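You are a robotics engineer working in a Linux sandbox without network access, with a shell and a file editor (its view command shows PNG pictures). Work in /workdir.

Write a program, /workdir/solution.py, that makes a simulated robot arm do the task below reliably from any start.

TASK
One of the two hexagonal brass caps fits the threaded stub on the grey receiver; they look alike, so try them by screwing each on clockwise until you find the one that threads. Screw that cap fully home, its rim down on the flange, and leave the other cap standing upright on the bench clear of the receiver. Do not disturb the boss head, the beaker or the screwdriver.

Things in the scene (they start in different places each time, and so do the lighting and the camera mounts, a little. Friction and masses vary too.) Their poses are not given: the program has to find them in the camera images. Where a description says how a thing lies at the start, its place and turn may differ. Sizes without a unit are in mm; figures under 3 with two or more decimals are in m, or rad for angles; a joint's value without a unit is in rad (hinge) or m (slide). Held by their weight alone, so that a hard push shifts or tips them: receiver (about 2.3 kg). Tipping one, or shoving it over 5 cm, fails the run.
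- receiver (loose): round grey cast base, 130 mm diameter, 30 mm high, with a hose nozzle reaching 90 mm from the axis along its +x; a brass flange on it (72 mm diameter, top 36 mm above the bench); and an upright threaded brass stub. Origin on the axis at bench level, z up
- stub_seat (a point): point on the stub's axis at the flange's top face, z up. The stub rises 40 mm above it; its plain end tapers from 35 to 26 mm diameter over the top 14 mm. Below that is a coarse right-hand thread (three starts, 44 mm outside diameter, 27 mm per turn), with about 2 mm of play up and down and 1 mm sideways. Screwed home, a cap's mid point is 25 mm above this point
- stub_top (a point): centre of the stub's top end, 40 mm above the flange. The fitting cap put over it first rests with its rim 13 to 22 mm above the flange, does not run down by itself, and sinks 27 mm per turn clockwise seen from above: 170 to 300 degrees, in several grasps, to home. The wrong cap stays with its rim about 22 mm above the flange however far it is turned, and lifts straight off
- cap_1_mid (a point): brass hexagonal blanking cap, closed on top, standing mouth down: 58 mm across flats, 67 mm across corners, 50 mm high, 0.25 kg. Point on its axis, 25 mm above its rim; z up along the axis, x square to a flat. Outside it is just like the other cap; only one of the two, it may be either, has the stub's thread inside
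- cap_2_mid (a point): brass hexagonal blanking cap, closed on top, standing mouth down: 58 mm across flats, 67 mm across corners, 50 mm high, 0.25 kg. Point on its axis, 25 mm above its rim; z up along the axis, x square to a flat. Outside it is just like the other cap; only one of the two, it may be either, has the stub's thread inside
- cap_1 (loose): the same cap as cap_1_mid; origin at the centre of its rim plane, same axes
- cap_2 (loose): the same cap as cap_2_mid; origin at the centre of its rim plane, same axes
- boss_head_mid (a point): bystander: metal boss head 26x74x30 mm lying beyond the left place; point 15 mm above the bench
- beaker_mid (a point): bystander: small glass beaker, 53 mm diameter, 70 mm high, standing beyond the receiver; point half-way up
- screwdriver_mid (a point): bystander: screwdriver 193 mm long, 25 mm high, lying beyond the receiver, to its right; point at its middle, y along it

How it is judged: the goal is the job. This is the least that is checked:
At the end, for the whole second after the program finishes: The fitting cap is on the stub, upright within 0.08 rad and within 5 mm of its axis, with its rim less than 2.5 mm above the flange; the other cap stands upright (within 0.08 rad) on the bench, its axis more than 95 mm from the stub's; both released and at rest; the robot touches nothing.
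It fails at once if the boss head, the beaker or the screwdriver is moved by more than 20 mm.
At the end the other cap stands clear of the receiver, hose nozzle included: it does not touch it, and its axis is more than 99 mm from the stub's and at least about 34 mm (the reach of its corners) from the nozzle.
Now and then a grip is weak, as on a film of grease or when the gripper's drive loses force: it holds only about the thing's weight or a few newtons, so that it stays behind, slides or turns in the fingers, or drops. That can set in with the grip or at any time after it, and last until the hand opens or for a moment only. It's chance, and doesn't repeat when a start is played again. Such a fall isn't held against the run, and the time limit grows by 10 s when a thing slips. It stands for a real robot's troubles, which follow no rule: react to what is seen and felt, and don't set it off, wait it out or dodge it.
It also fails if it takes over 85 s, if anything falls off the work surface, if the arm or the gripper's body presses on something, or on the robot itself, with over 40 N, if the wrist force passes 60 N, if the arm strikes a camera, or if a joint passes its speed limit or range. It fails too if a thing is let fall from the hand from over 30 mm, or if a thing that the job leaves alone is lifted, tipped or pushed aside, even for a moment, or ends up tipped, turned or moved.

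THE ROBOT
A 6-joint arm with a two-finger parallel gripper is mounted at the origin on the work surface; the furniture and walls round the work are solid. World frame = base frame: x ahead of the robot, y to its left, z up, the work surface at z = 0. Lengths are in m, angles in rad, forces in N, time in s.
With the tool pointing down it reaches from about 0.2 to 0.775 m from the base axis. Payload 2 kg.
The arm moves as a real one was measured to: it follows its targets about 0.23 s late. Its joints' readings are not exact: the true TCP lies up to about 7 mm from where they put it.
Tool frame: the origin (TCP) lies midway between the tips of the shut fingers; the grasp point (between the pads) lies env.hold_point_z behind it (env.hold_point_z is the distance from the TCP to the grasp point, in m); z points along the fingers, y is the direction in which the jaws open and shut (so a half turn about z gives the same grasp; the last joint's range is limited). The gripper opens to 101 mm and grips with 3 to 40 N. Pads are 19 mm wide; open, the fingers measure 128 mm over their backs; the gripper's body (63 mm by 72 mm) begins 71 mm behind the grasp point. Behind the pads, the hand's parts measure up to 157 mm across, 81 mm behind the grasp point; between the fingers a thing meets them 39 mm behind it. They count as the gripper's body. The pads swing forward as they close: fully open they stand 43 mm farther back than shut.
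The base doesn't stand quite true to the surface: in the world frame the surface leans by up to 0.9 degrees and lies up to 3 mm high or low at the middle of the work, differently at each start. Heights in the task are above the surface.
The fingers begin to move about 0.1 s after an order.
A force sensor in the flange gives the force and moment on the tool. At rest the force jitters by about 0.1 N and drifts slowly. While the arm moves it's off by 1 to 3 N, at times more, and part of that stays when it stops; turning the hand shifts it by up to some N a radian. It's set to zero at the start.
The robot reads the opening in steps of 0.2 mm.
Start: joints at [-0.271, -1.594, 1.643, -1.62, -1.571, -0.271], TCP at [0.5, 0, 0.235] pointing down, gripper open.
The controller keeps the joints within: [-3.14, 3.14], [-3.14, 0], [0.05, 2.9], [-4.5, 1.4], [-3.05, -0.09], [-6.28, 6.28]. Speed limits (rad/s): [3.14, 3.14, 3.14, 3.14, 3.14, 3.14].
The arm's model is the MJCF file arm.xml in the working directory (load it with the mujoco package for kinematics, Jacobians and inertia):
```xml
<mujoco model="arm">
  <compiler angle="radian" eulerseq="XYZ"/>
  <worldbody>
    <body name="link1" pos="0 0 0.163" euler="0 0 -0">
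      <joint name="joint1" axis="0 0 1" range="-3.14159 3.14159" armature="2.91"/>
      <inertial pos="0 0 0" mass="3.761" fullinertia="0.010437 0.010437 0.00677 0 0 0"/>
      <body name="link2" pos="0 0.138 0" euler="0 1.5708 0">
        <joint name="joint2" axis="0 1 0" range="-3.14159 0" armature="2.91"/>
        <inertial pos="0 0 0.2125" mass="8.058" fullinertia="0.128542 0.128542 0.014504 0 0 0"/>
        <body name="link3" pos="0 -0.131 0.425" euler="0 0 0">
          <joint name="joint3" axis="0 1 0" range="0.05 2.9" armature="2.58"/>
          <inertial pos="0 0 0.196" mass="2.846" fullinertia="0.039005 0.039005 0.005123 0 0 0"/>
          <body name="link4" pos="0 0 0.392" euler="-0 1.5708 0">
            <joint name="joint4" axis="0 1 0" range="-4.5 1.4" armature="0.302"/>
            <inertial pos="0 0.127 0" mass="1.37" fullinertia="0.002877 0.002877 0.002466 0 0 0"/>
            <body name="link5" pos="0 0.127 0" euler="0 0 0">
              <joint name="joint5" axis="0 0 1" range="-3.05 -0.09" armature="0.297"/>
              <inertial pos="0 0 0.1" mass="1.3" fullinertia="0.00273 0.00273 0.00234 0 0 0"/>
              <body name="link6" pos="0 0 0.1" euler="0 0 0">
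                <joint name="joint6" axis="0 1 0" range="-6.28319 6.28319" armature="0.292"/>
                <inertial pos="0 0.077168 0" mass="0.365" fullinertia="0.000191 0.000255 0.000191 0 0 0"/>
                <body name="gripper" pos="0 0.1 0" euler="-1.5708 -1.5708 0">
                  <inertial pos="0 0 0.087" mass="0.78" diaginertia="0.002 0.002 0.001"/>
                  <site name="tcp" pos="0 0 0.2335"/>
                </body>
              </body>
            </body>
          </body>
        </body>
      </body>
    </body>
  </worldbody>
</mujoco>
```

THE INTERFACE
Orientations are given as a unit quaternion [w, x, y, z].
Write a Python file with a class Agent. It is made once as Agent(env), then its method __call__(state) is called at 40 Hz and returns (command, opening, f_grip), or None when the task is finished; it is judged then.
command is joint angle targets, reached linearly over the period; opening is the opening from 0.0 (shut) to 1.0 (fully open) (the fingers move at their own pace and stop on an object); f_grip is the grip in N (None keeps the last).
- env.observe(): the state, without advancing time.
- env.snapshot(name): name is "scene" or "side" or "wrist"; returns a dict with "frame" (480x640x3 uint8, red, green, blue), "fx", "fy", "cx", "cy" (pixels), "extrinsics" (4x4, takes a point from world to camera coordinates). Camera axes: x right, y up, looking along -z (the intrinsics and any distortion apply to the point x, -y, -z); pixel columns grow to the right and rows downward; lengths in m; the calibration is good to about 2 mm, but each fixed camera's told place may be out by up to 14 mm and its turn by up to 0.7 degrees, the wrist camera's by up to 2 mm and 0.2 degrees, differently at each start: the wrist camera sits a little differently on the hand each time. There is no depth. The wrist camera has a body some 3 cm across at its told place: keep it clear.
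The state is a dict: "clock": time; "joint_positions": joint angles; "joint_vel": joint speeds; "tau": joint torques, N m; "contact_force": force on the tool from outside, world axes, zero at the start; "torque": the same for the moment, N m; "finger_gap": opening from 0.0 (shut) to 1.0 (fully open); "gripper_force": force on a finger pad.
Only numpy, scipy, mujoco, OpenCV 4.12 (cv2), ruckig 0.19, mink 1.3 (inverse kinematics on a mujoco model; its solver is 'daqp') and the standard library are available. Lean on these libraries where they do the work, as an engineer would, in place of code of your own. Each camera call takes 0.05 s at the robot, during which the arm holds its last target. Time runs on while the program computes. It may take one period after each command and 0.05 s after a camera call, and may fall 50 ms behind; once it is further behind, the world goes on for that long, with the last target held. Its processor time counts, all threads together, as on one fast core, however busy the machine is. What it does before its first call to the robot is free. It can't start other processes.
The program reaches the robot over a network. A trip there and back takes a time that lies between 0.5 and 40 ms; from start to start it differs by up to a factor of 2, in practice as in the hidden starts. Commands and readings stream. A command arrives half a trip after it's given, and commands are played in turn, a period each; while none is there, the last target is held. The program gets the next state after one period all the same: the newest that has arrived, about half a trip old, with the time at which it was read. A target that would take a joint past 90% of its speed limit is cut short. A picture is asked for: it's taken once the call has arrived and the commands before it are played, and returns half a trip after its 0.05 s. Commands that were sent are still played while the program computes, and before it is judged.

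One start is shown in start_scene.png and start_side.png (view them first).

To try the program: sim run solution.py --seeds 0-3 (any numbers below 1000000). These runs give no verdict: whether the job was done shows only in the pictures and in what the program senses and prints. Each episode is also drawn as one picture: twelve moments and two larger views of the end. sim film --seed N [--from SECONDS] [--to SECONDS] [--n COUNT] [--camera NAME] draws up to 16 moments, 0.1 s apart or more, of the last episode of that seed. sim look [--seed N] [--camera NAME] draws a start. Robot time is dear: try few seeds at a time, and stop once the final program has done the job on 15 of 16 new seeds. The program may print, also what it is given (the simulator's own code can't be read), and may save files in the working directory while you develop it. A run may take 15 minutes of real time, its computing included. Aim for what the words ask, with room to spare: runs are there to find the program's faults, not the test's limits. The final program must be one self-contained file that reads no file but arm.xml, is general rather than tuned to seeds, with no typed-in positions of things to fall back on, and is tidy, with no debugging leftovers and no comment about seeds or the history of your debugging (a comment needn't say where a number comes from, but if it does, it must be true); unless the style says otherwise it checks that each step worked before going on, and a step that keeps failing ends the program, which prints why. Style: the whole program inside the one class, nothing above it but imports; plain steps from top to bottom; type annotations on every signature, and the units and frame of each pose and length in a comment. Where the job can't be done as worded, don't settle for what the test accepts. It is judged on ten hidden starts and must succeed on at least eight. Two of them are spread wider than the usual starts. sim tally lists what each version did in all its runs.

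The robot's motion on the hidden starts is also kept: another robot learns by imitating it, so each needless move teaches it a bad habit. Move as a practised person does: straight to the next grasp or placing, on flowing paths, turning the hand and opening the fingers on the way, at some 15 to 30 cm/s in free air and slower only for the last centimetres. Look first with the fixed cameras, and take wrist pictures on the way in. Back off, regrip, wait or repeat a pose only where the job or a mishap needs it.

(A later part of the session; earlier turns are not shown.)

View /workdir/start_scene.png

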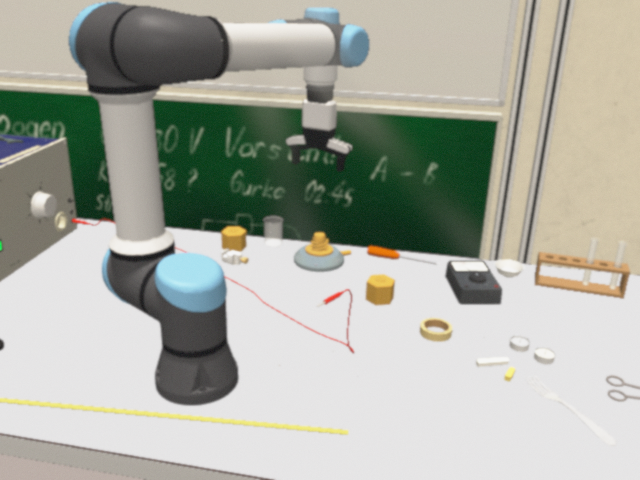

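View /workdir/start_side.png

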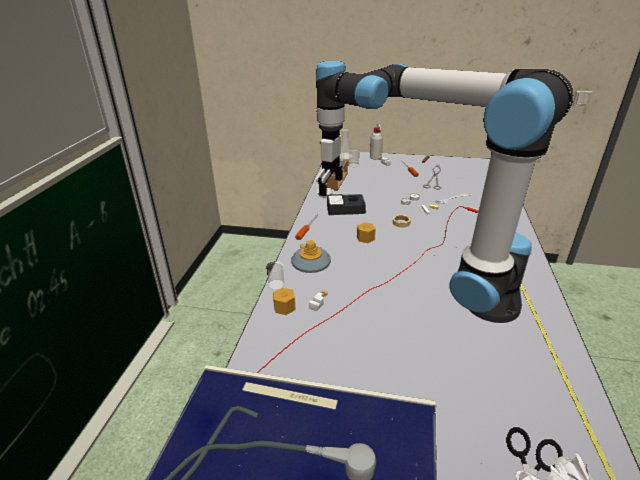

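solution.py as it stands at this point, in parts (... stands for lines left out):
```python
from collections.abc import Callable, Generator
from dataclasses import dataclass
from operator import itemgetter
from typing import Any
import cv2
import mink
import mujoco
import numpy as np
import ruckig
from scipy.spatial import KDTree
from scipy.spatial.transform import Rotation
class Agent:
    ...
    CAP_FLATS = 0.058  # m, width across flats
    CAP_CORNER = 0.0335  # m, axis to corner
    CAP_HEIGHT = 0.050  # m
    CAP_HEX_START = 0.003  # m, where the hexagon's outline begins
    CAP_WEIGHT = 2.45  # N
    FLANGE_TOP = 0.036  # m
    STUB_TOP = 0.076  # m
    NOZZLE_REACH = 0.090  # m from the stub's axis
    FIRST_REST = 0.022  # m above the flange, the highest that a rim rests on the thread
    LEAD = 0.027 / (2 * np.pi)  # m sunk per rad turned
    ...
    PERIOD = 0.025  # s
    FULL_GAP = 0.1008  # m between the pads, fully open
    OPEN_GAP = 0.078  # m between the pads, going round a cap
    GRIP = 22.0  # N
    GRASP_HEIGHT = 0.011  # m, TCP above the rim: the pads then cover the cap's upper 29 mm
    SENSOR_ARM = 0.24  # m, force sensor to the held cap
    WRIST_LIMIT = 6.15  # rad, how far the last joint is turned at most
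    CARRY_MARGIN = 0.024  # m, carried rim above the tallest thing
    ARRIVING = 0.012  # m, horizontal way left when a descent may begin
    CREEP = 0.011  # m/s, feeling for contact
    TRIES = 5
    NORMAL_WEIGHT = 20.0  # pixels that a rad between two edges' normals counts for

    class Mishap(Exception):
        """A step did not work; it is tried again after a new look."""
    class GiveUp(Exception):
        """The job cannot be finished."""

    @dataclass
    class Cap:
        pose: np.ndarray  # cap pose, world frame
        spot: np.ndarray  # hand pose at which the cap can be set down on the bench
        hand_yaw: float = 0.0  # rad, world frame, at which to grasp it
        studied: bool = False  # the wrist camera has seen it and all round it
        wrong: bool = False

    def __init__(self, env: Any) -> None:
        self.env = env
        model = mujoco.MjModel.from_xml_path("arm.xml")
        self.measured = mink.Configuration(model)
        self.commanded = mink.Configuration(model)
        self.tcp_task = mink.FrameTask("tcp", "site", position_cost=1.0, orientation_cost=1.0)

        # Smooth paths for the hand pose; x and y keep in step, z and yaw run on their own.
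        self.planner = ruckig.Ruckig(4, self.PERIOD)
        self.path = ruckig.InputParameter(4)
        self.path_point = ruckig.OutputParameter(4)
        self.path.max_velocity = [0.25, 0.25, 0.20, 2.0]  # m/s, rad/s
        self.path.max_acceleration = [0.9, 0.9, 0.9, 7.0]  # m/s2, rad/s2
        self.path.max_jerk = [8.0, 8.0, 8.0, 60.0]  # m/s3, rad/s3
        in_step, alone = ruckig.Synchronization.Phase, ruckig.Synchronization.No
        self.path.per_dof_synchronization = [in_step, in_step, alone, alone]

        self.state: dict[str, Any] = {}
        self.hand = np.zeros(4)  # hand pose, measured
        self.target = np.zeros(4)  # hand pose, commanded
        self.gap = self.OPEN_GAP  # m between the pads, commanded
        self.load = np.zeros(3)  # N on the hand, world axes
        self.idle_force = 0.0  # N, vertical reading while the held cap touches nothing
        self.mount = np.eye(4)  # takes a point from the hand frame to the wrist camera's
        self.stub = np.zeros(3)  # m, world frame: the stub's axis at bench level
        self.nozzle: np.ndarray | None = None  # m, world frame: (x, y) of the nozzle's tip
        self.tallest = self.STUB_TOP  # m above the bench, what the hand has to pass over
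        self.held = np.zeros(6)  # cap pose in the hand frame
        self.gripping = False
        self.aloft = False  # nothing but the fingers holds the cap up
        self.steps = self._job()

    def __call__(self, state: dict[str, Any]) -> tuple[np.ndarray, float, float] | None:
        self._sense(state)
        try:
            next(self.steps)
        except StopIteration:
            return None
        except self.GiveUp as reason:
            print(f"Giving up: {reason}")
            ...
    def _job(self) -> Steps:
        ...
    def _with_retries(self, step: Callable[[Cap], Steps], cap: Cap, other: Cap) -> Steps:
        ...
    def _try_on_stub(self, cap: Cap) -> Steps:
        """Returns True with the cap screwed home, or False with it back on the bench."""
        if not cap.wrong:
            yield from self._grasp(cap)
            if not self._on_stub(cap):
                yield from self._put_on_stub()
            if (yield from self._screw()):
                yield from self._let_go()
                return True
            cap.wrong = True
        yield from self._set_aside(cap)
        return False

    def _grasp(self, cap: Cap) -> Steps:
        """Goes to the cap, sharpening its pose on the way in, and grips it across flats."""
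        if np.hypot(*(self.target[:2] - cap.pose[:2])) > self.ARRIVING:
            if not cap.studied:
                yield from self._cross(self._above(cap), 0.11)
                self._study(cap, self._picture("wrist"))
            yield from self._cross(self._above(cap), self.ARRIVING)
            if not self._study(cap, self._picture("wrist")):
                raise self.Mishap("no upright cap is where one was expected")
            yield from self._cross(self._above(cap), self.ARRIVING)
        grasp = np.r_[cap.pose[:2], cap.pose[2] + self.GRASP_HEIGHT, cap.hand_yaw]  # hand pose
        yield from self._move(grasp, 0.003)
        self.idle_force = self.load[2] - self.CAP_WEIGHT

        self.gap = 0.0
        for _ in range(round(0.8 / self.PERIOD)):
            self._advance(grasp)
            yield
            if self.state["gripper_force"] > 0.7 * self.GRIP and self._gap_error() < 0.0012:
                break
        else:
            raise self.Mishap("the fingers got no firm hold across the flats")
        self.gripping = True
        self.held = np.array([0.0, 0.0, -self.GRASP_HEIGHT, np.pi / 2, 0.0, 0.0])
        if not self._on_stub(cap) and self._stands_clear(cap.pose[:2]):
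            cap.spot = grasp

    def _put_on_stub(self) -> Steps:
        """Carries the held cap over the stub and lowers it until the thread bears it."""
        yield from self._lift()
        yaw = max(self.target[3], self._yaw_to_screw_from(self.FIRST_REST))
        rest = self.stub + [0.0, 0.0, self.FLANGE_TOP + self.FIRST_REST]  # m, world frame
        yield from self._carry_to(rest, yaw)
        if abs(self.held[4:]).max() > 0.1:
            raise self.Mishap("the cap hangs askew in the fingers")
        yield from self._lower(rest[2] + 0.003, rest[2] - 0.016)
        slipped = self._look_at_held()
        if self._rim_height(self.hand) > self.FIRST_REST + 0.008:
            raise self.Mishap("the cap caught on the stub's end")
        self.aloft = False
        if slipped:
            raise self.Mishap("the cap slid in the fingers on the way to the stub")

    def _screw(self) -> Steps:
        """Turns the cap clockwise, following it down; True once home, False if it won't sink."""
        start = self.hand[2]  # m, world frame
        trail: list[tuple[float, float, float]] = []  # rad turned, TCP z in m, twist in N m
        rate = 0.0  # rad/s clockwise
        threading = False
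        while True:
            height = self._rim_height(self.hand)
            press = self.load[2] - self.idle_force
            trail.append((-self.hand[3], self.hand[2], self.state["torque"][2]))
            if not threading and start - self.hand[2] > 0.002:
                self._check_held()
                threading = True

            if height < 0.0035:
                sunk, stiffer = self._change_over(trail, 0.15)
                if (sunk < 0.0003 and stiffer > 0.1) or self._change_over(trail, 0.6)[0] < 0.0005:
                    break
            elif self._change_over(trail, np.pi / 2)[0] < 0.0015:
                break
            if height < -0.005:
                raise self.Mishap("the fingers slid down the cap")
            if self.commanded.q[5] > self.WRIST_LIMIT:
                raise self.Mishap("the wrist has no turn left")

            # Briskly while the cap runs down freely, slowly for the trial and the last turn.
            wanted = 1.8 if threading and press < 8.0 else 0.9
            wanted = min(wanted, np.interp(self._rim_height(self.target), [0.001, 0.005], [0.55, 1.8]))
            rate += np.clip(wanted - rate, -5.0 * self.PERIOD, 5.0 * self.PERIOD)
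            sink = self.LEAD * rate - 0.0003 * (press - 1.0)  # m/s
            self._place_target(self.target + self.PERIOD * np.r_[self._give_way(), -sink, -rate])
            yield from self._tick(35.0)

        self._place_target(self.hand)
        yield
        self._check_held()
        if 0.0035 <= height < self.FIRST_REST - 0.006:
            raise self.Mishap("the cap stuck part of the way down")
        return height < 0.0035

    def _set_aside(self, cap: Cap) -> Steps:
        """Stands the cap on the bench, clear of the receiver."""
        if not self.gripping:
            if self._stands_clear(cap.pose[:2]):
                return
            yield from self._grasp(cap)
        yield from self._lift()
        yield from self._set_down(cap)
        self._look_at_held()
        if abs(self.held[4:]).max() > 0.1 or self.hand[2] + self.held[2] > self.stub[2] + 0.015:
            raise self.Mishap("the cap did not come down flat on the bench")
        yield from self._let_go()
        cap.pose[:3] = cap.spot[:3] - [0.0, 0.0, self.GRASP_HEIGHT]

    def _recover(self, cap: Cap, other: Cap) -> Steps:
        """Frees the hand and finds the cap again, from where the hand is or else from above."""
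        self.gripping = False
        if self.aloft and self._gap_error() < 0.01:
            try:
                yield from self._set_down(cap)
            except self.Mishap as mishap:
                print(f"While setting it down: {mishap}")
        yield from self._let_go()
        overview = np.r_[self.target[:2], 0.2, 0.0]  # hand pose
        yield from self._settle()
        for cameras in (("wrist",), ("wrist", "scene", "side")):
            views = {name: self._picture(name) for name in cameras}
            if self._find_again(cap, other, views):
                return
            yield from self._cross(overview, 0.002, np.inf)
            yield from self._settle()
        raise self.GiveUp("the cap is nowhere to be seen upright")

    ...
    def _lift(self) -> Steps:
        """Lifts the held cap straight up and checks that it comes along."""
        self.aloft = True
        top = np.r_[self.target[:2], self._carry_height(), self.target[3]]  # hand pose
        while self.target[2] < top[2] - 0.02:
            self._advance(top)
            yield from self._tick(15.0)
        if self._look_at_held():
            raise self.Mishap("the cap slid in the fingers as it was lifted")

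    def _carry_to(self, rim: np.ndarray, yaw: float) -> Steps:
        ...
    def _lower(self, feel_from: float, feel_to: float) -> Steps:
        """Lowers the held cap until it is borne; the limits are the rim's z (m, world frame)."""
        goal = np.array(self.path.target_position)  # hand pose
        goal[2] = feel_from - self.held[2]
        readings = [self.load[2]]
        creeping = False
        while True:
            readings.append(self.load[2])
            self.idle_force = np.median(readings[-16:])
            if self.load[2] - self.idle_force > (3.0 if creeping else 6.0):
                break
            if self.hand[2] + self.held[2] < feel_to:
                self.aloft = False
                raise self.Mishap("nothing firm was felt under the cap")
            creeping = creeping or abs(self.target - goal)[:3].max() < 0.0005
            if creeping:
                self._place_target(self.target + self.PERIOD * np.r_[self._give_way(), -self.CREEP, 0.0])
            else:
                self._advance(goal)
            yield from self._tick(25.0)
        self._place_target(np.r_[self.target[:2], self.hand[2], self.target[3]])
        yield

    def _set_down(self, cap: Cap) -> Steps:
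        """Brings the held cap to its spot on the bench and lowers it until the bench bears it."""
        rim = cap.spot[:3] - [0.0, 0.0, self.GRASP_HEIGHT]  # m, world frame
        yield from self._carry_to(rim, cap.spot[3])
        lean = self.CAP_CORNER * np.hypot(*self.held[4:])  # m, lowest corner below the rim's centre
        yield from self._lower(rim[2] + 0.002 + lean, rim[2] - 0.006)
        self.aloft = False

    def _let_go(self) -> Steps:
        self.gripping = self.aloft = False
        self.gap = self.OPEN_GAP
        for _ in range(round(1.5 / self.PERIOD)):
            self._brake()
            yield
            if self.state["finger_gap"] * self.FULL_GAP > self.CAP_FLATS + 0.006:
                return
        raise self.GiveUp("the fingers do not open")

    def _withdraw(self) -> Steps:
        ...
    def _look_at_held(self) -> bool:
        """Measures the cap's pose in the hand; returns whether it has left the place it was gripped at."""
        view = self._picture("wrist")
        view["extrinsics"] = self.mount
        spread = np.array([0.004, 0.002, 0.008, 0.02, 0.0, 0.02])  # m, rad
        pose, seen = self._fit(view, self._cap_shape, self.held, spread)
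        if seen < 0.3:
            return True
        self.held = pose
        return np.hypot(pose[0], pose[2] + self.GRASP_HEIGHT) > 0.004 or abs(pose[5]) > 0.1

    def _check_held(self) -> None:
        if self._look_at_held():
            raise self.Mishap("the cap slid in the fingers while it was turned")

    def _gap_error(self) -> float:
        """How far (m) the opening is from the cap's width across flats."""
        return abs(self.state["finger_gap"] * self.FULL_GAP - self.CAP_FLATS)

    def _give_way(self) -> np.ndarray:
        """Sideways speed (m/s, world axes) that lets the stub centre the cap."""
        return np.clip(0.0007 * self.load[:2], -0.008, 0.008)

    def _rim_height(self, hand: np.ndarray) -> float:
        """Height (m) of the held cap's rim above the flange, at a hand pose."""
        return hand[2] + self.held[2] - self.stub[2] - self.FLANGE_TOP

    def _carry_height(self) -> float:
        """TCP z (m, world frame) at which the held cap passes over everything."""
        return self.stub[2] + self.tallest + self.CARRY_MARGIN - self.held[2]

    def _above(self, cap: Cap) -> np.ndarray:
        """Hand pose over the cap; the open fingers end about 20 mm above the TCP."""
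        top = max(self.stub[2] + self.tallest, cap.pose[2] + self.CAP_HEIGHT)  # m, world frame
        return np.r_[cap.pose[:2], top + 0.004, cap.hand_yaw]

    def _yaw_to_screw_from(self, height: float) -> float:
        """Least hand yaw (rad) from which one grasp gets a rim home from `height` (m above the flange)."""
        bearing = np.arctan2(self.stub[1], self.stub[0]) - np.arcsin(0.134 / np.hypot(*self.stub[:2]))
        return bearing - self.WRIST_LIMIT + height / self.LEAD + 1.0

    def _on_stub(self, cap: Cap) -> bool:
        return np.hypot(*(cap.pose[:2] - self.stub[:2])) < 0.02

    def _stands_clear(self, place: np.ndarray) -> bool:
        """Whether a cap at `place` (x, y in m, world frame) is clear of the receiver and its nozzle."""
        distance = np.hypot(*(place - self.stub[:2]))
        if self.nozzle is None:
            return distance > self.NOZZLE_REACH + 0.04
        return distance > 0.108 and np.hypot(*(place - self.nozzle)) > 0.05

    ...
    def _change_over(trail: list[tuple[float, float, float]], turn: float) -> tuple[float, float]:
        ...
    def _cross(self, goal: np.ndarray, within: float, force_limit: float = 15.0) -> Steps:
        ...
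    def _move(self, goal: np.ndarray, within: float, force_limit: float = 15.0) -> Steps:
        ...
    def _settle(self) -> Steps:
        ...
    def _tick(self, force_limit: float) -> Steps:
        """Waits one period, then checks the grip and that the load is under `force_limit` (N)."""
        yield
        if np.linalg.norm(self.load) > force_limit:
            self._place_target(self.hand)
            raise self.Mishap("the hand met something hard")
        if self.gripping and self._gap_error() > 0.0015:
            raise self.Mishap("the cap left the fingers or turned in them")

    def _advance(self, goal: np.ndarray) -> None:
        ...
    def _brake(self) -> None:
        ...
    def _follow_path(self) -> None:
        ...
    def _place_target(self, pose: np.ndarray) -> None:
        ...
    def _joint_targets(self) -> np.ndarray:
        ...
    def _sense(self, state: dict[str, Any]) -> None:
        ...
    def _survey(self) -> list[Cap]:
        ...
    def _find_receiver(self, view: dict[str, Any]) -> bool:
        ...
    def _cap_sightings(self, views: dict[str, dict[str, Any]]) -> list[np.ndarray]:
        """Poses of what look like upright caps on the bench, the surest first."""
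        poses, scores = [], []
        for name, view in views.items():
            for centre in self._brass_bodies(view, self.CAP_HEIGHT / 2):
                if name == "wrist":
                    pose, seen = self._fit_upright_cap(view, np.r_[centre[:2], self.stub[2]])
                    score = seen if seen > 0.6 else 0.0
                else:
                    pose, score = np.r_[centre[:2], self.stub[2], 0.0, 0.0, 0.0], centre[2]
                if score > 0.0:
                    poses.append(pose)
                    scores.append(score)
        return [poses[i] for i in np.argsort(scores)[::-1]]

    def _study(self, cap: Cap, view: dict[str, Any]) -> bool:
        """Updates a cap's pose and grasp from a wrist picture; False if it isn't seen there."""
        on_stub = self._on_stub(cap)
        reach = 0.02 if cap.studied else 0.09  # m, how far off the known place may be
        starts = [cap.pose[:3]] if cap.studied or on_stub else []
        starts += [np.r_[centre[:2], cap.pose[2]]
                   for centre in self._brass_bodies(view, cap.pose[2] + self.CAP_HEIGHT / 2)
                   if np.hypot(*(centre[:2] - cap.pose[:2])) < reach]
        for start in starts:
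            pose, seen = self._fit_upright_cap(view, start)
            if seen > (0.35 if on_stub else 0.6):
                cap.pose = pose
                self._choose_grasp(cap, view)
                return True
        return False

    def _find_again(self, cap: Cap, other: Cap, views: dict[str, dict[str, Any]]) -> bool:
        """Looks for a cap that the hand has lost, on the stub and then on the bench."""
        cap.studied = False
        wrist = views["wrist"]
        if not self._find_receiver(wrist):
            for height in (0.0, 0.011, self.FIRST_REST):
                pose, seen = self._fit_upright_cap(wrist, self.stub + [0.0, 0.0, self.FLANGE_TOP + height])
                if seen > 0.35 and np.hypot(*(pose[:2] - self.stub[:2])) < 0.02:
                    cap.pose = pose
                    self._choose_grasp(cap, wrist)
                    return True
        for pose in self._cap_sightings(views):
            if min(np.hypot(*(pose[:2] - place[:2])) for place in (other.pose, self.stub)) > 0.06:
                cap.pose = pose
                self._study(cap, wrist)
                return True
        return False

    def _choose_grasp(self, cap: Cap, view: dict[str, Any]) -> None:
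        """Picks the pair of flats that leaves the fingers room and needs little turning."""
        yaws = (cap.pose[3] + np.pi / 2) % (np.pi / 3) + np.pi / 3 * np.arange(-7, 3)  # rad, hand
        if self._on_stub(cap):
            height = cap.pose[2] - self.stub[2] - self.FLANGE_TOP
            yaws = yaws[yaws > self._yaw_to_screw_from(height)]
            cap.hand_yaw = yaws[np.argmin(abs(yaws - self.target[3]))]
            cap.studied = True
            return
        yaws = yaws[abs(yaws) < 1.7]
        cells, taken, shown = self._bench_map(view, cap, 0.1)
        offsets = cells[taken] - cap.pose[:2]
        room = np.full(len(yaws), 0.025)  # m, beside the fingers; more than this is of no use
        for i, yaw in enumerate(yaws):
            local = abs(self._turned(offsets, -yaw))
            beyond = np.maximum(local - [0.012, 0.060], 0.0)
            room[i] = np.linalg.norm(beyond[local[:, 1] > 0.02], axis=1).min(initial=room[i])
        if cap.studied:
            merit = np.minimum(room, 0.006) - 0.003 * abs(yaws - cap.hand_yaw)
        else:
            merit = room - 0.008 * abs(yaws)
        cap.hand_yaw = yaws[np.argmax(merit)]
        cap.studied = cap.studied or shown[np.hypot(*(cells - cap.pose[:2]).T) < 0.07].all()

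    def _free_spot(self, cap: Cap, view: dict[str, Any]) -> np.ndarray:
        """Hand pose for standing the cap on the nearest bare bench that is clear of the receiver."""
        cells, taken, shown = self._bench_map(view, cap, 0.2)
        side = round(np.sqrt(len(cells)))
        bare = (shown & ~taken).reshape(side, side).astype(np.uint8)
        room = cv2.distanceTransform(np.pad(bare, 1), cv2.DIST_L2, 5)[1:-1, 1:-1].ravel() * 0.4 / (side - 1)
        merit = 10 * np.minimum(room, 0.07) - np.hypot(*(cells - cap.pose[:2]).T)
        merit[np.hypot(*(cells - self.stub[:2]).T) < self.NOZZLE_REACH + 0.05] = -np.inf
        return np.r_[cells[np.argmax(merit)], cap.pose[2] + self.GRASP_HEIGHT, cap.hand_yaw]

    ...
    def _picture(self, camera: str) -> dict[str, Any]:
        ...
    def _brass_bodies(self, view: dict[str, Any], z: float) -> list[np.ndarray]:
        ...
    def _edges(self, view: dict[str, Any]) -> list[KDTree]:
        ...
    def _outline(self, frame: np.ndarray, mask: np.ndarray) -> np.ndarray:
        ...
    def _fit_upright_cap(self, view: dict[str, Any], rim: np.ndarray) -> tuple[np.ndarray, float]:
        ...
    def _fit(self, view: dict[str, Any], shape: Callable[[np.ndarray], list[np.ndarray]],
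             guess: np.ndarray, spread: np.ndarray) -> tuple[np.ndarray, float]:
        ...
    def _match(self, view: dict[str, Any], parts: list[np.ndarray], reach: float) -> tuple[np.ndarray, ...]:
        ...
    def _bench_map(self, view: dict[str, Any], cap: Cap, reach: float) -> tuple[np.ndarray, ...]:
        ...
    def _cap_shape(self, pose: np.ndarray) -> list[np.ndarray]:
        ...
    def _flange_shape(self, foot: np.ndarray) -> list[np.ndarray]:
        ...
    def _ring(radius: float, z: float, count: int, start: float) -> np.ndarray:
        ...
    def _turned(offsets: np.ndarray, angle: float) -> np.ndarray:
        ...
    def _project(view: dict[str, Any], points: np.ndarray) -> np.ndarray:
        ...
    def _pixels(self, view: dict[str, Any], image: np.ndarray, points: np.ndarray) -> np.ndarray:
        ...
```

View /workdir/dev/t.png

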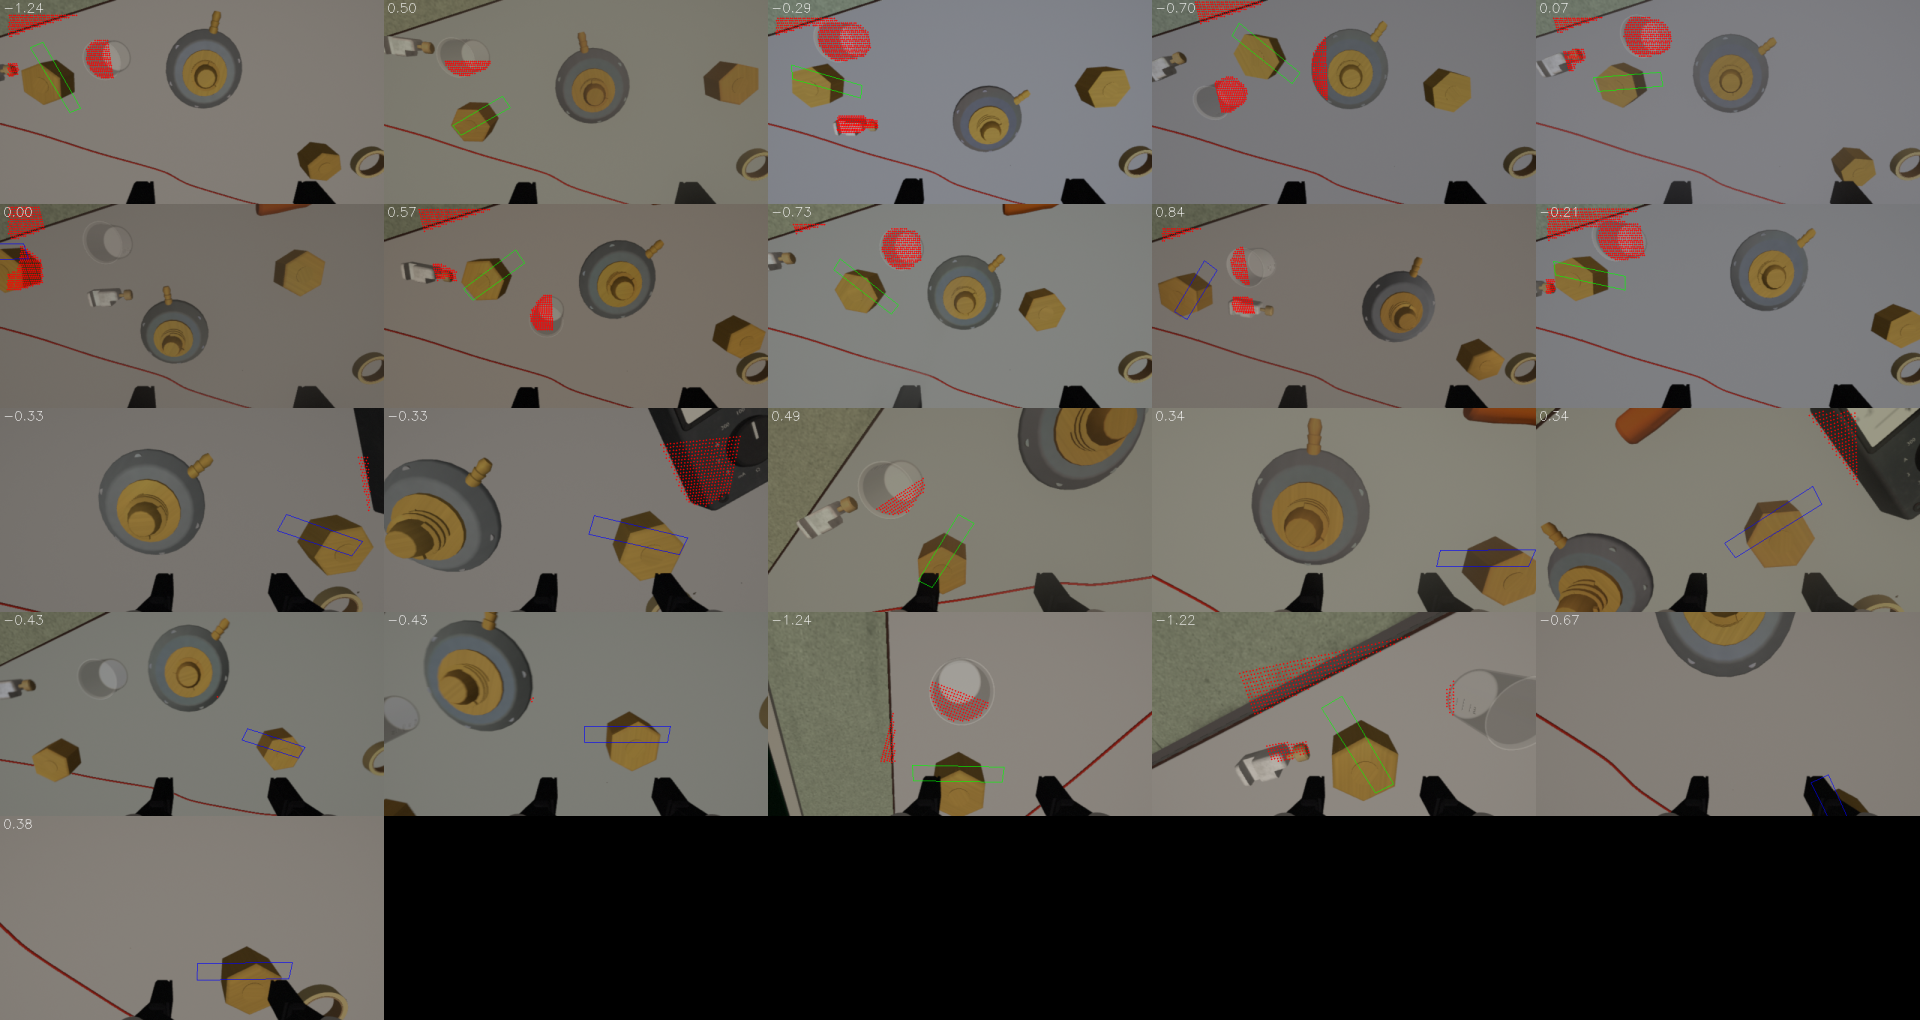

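```bash
cd /workdir; cat > dev/ed3.py <<'E'
s=open('solution.py').read()
def between(a,b,new):
    global s
    i=s.index(a); j=s.index(b,i); s=s[:i]+new+s[j:]
def rep(a,b):
    global s
    assert s.count(a)==1,(a,s.count(a)); s=s.replace(a,b)
rep("ARRIVING = 0.012","ARRIVING = 0.02")
rep("    TRIES = 5\n","    HOME = 0.004  # m, rim height above the flange that the cameras cannot tell from none\n    TRIES = 5\n    SEEN = 0.55  # share of its outlines by which a cap is recognised\n")
rep("# the wrist camera has seen it and all round it","# the wrist camera has seen it, and the grasp is chosen")
between("    def _grasp(","        self.gap = 0.0\n",'''    def _approach(self, cap: Cap) -> Steps:
        """Brings the open hand over the cap and starts down, sharpening the cap's pose on the way in."""
        for within in (0.1, 0.005):  # m
            if not cap.studied:
                yield from self._cross(self._above(cap) + [0.0, 0.0, 0.06, 0.0], within)
                self._study(cap, self._picture("wrist"))
        if not cap.studied:
            raise self.Mishap("no upright cap is where the fixed cameras showed one")
        yield from self._cross(self._above(cap), self.ARRIVING)
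        expected = self._grasp_pose(cap)
        while np.hypot(*(self.hand - expected)[:2]) > 0.03:
            self._advance(expected)
            yield from self._tick(15.0)
        if not self._study(cap, self._picture("wrist")):
            raise self.Mishap("the cap is no longer where it was seen")
        if np.linalg.norm((self._grasp_pose(cap) - expected) * [1.0, 1.0, 0.0, 0.05]) > 0.01:
            yield from self._cross(self._above(cap), 0.003)

    def _grasp(self, cap: Cap) -> Steps:
        """Grips the cap across two flats."""
        turn = abs(self.target[3] - cap.hand_yaw)
        if not cap.studied or np.hypot(*(self.target[:2] - cap.pose[:2])) > 0.008 or turn > 0.2 and not self._on_stub(cap):
            yield from self._approach(cap)
        grasp = self._grasp_pose(cap)
        yield from self._move(grasp, 0.003)
        self.idle_force = self.load[2] - self.CAP_WEIGHT

''')
rep('''            if self.state["gripper_force"] > 0.7 * self.GRIP and self._gap_error() < 0.0012:''','''            if self._grip_is_firm() and abs(self._gap_error()) < 0.0012:''')
rep("rest[2] + 0.003, rest[2] - 0.016","rest[2] + 0.002, rest[2] - 0.016")
between("            if height < 0.0035:","            if height < -0.005:",'''            if height < self.HOME:
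                sunk, stiffer = self._change_over(trail, 0.2)
                if (sunk < 0.0003 and stiffer > 0.1) or self._change_over(trail, 0.7)[0] < 0.0005:
                    break
            elif self._change_over(trail, 1.4)[0] < 0.0015:
                if height < self.FIRST_REST - 0.006:
                    raise self.Mishap("the cap stuck part of the way down")
                return False
''')
rep("press < 8.0 else 0.9","press < 8.0 else 0.85")
rep("(press - 1.0)","(press - 2.0)")
between("        if 0.0035 <= height","    def _set_aside","        return True\n\n")
between("        self.gripping = False\n        if self.aloft and","        overview =",'''        self.gripping = False
        try:
            if self.aloft and self._over_stub() and self._rim_height(self.hand) < self.FIRST_REST + 0.008:
                flange = self.stub[2] + self.FLANGE_TOP  # m, world frame
                self.path.target_position = self.target
                yield from self._lower(flange + self.FIRST_REST, flange)
            elif self.aloft:
                yield from self._set_down(cap)
        except self.Mishap as mishap:
            print(f"While putting it down: {mishap}")
        yield from self._let_go()
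''')
rep('''            yield from self._tick(15.0)
        if self._look_at_held():''','''            yield from self._tick(15.0)
            if not self._grip_is_firm():
                raise self.Mishap("the grip gave way as the cap was lifted")
        if self._look_at_held():''')
rep("            creeping = creeping or abs(self.target - goal)[:3].max() < 0.0005\n","            creeping = creeping or (abs(self.target - goal)[:3].max() < 0.0005 and self.hand[2] < goal[2] + 0.004)\n")
rep("rim[2] + 0.002 + lean","rim[2] + 0.001 + lean")
rep("        if seen < 0.3:\n","        if seen < 0.4:\n")
between("    def _gap_error","    def _give_way",'''    def _gap_error(self) -> float:
        """How much wider (m) the opening is than the cap across flats."""
        return self.state["finger_gap"] * self.FULL_GAP - self.CAP_FLATS

    def _grip_is_firm(self) -> bool:
        return self.state["gripper_force"] > 0.6 * self.GRIP

''')
rep('''            if self.state["finger_gap"] * self.FULL_GAP > self.CAP_FLATS + 0.006:''','''            if self._gap_error() > 0.006:''')
rep('''    def _above(self''','''    def _grasp_pose(self, cap: Cap) -> np.ndarray:
        """Hand pose at which the cap is gripped."""
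        return np.r_[cap.pose[:2], cap.pose[2] + self.GRASP_HEIGHT, cap.hand_yaw]

    def _above(self''')
rep('''    def _stands_clear''','''    def _over_stub(self) -> bool:
        return np.hypot(*(self.hand[:2] - self.stub[:2])) < 0.01

    def _stands_clear''')
rep('''        if self.gripping and self._gap_error() > 0.0015:
            raise self.Mishap("the cap left the fingers or turned in them")''','''        if (self.gripping or self.aloft) and self._gap_error() < -0.0015:
            self.aloft = False
            raise self.Mishap("the cap left the fingers")
        if self.gripping and self._gap_error() > 0.0015:
            raise self.Mishap("the cap turned in the fingers")''')
rep("score = seen if seen > 0.6 else 0.0","score = seen if seen > self.SEEN else 0.0")
between("    def _study(","    def _choose_grasp",'''    def _study(self, cap: Cap, view: dict[str, Any]) -> bool:
        """Updates a cap's pose and grasp from a wrist picture; False if it isn't seen there."""
        starts = [cap.pose[:3]]
        if not cap.studied:
            starts += [np.r_[centre[:2], cap.pose[2]]
                       for centre in self._brass_bodies(view, cap.pose[2] + self.CAP_HEIGHT / 2)
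                       if np.hypot(*(centre[:2] - cap.pose[:2])) < 0.1]
        pose, seen = max((self._fit_upright_cap(view, start) for start in starts), key=itemgetter(1))
        if seen > self.SEEN:
            cap.pose = pose
            self._choose_grasp(cap, view)
            cap.studied = True
        return seen > self.SEEN

    def _find_again(self, cap: Cap, other: Cap, views: dict[str, dict[str, Any]]) -> bool:
        """Looks for a cap that the hand has let go of or lost, on the stub and then on the bench."""
        wrist = views["wrist"]
        rims = [self.stub + [0.0, 0.0, self.FLANGE_TOP + z] for z in (0.0, 0.011, self.FIRST_REST)]
        pose, seen = max((self._fit_upright_cap(wrist, rim) for rim in rims), key=itemgetter(1))
        if seen > self.SEEN:
            poses = [pose]
        else:
            self._find_receiver(wrist)
            poses = [pose for pose in self._cap_sightings(views)
                     if min(np.hypot(*(pose[:2] - place[:2])) for place in (other.pose, self.stub)) > 0.06]
        if poses:
            cap.pose, cap.studied = poses[0], False
            self._study(cap, wrist)
        return bool(poses)

''')
between("        yaws = (cap.pose[3]","    def _free_spot",'''        yaws = (cap.pose[3] + np.pi / 2) % (np.pi / 3) + np.pi / 3 * np.arange(-7, 3)  # rad, hand
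        turn = abs(yaws - (cap.hand_yaw if cap.studied else self.target[3]))
        if self._on_stub(cap):
            height = 0.0 if cap.wrong else cap.pose[2] - self.stub[2] - self.FLANGE_TOP
            merit = np.where(yaws > self._yaw_to_screw_from(height), -turn, -np.inf)
        else:
            cells, taken, _ = self._bench_map(view, cap, 0.1)
            room = np.zeros(len(yaws))  # m beside the open fingers
            for i, yaw in enumerate(yaws):
                local = abs(self._turned(cells[taken] - cap.pose[:2], -yaw))
                beyond = np.maximum(local[local[:, 1] > 0.02] - [0.012, 0.056], 0.0)
                room[i] = np.linalg.norm(beyond, axis=1).min(initial=1.0)
            # A grasp once chosen is changed only if it turns out to be tight.
            wish, turn_cost = (0.004, 0.002) if cap.studied else (0.02, 0.008)  # m, m per rad
            merit = np.where(abs(yaws) < 1.7, np.minimum(room, wish) - turn_cost * turn, -np.inf)
        cap.hand_yaw = yaws[np.argmax(merit)]

''')
open('solution.py','w').write(s)
E
python dev/ed3.py; python - <<'E'
s=open('/workdir/dev/wrap.py').read()
s+='''    def _study(s,cap,view):
        y=cap.hand_yaw; st=cap.studied; p=cap.pose.copy(); r=super()._study(cap,view)
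        if s.state['clock']>0.1: print(f"  study t={s.state['clock']:.1f} was_studied={st} ok={r} seen={s._fit_upright_cap(view,cap.pose[:3])[1]:.2f} d={((cap.pose-p)[:3]*1e3).round(1)} yaw {y:.2f}->{cap.hand_yaw:.2f}")
        return r
'''
open('/workdir/dev/wrap.py','w').write(s)
E
python dev/off.py | grep -v '^      ' | head -24 | cut -c1-170; sim run dev/wrap.py --seeds 4-9
```

```text
0 0.09 [ 0.5227 -0.0754  0.0027] -50 (array([ 0.4779, -0.3053,  0.0027,  0.    ]), 0.0, False) (array([0.466 , 0.2458, 0.0022, 0.222 ]), -0.3, True)
1 0.09 [ 0.5475  0.0022 -0.0011] -12 (array([ 0.5326,  0.2626, -0.0039,  0.332 ]), -1.24, True) (array([ 0.3767, -0.2313, -0.0077,  0.8997]), 0.38, True)
2 0.10 [ 0.5202 -0.0061  0.0015] 13 (array([ 0.4635,  0.2039, -0.0012, -0.0279]), 0.5, True) (array([ 0.5328, -0.2343,  0.0007, -0.1819]), 0.34, True)
3 0.09 [0.5635 0.0051 0.0006] -45 (array([ 0.4161, -0.1403, -0.0034,  0.093 ]), -0.43, True) (array([ 0.4412,  0.263 , -0.0028,  0.3402]), -0.18, True)
4 0.09 [0.4726 0.1017 0.0006] -45 (array([ 0.5268,  0.2462, -0.0018,  0.3174]), -0.21, True) (array([ 0.525 , -0.1612,  0.002 ,  0.571 ]), 0.05, True)
5 0.09 [ 0.4574 -0.0291 -0.0024] -51 (array([ 0.5248, -0.2182, -0.0044,  0.0704]), -0.45, True) (array([ 0.5281,  0.2599, -0.0013,  0.2303]), -0.29, True)
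6 0.09 [ 0.4666 -0.0688  0.0048] -24 (array([ 0.5678, -0.17  ,  0.0033, -0.0433]), -0.57, True) (array([0.4921, 0.1652, 0.0029, 0.5356]), 0.01, True)
7 0.09 [0.5477 0.0126 0.0026] -36 (array([ 0.5736,  0.1533,  0.0025, -0.1804]), -0.7, True) (array([ 0.5204, -0.1506,  0.0004, -0.2404]), 0.28, True)
8 0.10 [ 0.4361 -0.0935  0.0023] -36 (array([ 0.4758, -0.2335,  0.0018,  0.4816]), -0.04, True) (array([ 0.4453,  0.1818, -0.0027, -0.3097]), 0.21, True)
9 0.09 [0.5407 0.0182 0.0005] -51 (array([ 0.5286,  0.2001, -0.0028, -0.4491]), 0.07, True) (array([ 0.3701, -0.2247,  0.0014,  0.9542]), 0.43, True)
10 0.09 [0.4749 0.0613 0.0022] -33 (array([0.4506, 0.2118, 0.0002, 0.501 ]), -0.02, True) (array([ 0.4718, -0.2392, -0.0008,  0.1763]), -0.35, True)
11 0.09 [ 0.5107 -0.0774 -0.0018] -48 (array([ 0.5466, -0.2304, -0.0006, -0.3179]), 0.21, True) (array([ 0.4796,  0.205 , -0.0086,  0.5048]), -0.02, True)
12 0.09 [ 0.479  0.12  -0.001] -39 (array([ 0.5021,  0.3263, -0.0014,  0.172 ]), -0.35, True) (array([ 0.4327, -0.2118,  0.0026,  0.0467]), -0.48, True)
13 0.08 [0.5627 0.0263 0.0016] -33 (array([ 0.4996,  0.186 , -0.0003,  0.2821]), -0.24, True) (array([ 0.4608, -0.1582,  0.0007,  0.3143]), -0.21, True)
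14 0.09 [ 0.4394  0.0566 -0.0021] 6 (array([ 0.5546, -0.1491,  0.0006, -0.4658]), 0.06, True) (array([ 0.5587,  0.3147, -0.0027,  0.2625]), -0.26, True)
15 0.09 [ 0.4491  0.0017 -0.0021] -48 (array([ 0.4557,  0.2967, -0.0009,  0.062 ]), -0.46, True) (array([ 0.4483, -0.2966, -0.0053,  0.549 ]), 0.03, True)
16 0.08 [0.5182 0.0242 0.004 ] -2 (array([0.5203, 0.1852, 0.0011, 0.3984]), -0.13, True) (array([ 0.5658, -0.3102,  0.004 ,  0.    ]), 0.0, False)
17 0.09 [ 0.5179 -0.0086  0.0026] -27 (array([0.4799, 0.1446, 0.0018, 0.3142]), -0.21, True) (array([ 0.4878, -0.2544,  0.0003,  0.0016]), -0.52, True)
18 0.09 [ 0.537  -0.0475  0.0044] -45 (array([0.5453, 0.1676, 0.0017, 0.042 ]), 0.57, True) (array([ 0.4423, -0.2743,  0.0019, -0.4582]), 0.07, True)
19 0.09 [0.5143 0.0151 0.0003] -44 (array([ 0.4928, -0.1193, -0.0017,  0.2362]), 0.76, True) (array([ 0.5251,  0.1888, -0.0011,  0.8426]), -0.73, True)
20 0.09 [ 0.4893 -0.0759  0.0019] -15 (array([ 0.3943, -0.2389,  0.0011,  0.4172]), -0.11, True) (array([ 0.5185,  0.2915, -0.004 ,  0.3196]), 0.84, True)
21 0.09 [ 0.5526 -0.0458  0.004 ] -45 (array([ 0.4653, -0.2785,  0.0059, -0.4688]), 0.05, True) (array([ 0.5459,  0.2639, -0.003 ,  0.3094]), -0.21, True)
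22 0.09 [ 0.5054  0.0273 -0.0013] -24 (array([ 0.4577, -0.2117, -0.0001,  0.255 ]), -0.27, True) (array([ 0.5274,  0.3029, -0.0059, -0.4522]), 0.07, True)
23 0.09 [ 0.5094 -0.0517  0.0061] -42 (array([ 0.5992, -0.1882,  0.0068,  0.3672]), -0.16, True) (array([ 0.5163,  0.1535,  0.0012, -0.0467]), 0.48, True)
seed 4: ran (24.27 s)
  peaks (forces smoothed over 0.04 s; joint_speed as a share of its limit): {'wrist_N': 14.15, 'joint_speed': 0.57}
  printed:
      study t=1.5 was_studied=True ok=True seen=0.96 d=[0.8 0.9 2.3] yaw -0.21->-0.20
    screw t=5.2-7.2 h 23.0->22.7 turn 81 lat 4.3 fz 0.3..13.9 held [  0.4  -0.  -10.5] -0.001
      study t=12.6 was_studied=True ok=True seen=0.98 d=[-0.   0.5 -0.1] yaw 0.05->0.05
    screw t=17.0-21.6 h 20.2->1.6 turn 285 lat 4.0 fz -1.8..10.8 held [  0.4   0.  -10.8] 0.006
    Done: the cap that threads is home, the other stands on the bench.
    log 473_102 final cap-stub mm [ 2.2 -0.1  1.5] 0.73
seed 5: ran (13.67 s)
  peaks (forces smoothed over 0.04 s; joint_speed as a share of its limit): {'wrist_N': 9.37, 'joint_speed': 0.57}
  printed:
      study t=1.4 was_studied=True ok=True seen=0.98 d=[-0.2  0.4 -0.5] yaw -0.45->-0.45
    screw t=5.5-11.1 h 21.4->-0.2 turn 329 lat 7.2 fz -2.4..8.9 held [  0.5  -0.5 -11.2] -0.006
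    Done: the cap that threads is home, the other stands on the bench.
    log 457_-29 final cap-stub mm [-0.   2.1 -0.2] 0.76
seed 6: ran (24.17 s)
  peaks (forces smoothed over 0.04 s; joint_speed as a share of its limit): {'wrist_N': 12.38, 'joint_speed': 0.65}
  printed:
      study t=1.2 was_studied=True ok=True seen=0.93 d=[-0.4  0.6 -0.3] yaw -0.57->-0.57
    screw t=4.8-6.9 h 21.2->20.8 turn 81 lat 3.4 fz 0.6..13.3 held [ -0.   -0.7 -11.2] 0.006
      study t=11.9 was_studied=True ok=True seen=0.93 d=[0.6 0.9 1.2] yaw 0.01->0.02
    screw t=16.1-21.6 h 20.7->-0.6 turn 320 lat 6.6 fz -2.3..12.3 held [  0.   -0.7 -11. ] 0.008
    Done: the cap that threads is home, the other stands on the bench.
    log 467_-69 final cap-stub mm [0.3 0.2 0. ] 0.74
seed 7: ran (32.22 s)
  peaks (forces smoothed over 0.04 s; joint_speed as a share of its limit): {'wrist_N': 13.42, 'joint_speed': 0.7}
  printed:
      study t=1.3 was_studied=True ok=True seen=0.98 d=[0.9 1.3 1. ] yaw -0.70->-0.70
    screw t=5.1-7.1 h 20.9->20.6 turn 81 lat 3.1 fz 0.5..14.4 held [  0.1   0.4 -11.2] -0.003
      study t=11.9 was_studied=True ok=True seen=1.00 d=[-0.3  0.3 -0.7] yaw 0.28->0.28
    screw t=16.1-23.9 h 18.6->-4.9 turn 374 lat 4.4 fz -3.0..4.8 held [  0.7   0.5 -10.5] -0.008
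    Mishap at 23.9 s: the wrist has no turn left
      study t=24.5 was_studied=False ok=True seen=0.78 d=[0. 0. 0.] yaw 0.28->-5.25
    screw t=26.0-26.5 h -1.1->-1.3 turn 5 lat 3.8 fz -1.5..16.3 held [  0.   0. -11.] 0.000
    Mishap at 26.5 s: the cap turned in the fingers
      study t=27.1 was_studied=False ok=True seen=0.81 d=[-0. -0. -0.] yaw -5.25->-5.25
    screw t=28.0-29.6 h -0.9->-0.3 turn 41 lat 4.0 fz 1.9..15.8 held [  0.9   0.5 -10.7] -0.011
    Done: the cap that threads is home, the other stands on the bench.
    log 548_13 final cap-stub mm [-0.2  1.3 -1. ] 0.7
seed 8: ran (25.67 s)
  peaks (forces smoothed over 0.04 s; joint_speed as a share of its limit): {'wrist_N': 14.86, 'joint_speed': 0.7}
  printed:
      study t=1.5 was_studied=True ok=True seen=0.95 d=[ 0.1  0.  -1.3] yaw -0.04->-0.04
    screw t=5.4-7.4 h 20.3->20.0 turn 81 lat 4.1 fz 0.8..13.8 held [  0.6   0.6 -10.7] 0.002
      study t=12.9 was_studied=True ok=True seen=1.00 d=[0.4 1.4 2.2] yaw 0.21->0.21
    screw t=18.0-23.1 h 12.6->-1.5 turn 228 lat 2.7 fz -3.2..6.4 held [ 0.3  0.6 -9.6] 0.001
    Done: the cap that threads is home, the other stands on the bench.
    log 436_-94 final cap-stub mm [ 0.9 -0.7 -1.1] 0.7
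seed 9: ran (24.91 s)
  peaks (forces smoothed over 0.04 s; joint_speed as a share of its limit): {'wrist_N': 12.71, 'joint_speed': 0.57}
  printed:
      study t=1.3 was_studied=True ok=True seen=0.99 d=[-0.1  2.3  0.1] yaw 0.07->0.08
    screw t=5.3-7.4 h 21.0->20.7 turn 81 lat 4.5 fz 1.0..12.8 held [ 0.2 -0.9 -9.7] 0.002
      study t=12.8 was_studied=True ok=True seen=0.91 d=[-0.1  0.2  0.6] yaw 0.43->0.43
    screw t=17.0-22.3 h 20.2->-0.5 turn 308 lat 2.8 fz -2.5..9.4 held [  0.5  -0.9 -11. ] 0.012
    Done: the cap that threads is home, the other stands on the bench.
    log 541_18 final cap-stub mm [-0.1  1.4 -0.1] 0.72
seed 4 drawn, picture: /workdir/pics/film_35_4.png
seed 5 drawn, picture: /workdir/pics/film_35_5.png
seed 6 drawn, picture: /workdir/pics/film_35_6.png
seed 7 drawn, picture: /workdir/pics/film_35_7.png
seed 8 drawn, picture: /workdir/pics/film_35_8.png
seed 9 drawn, picture: /workdir/pics/film_35_9.png
6 run
```

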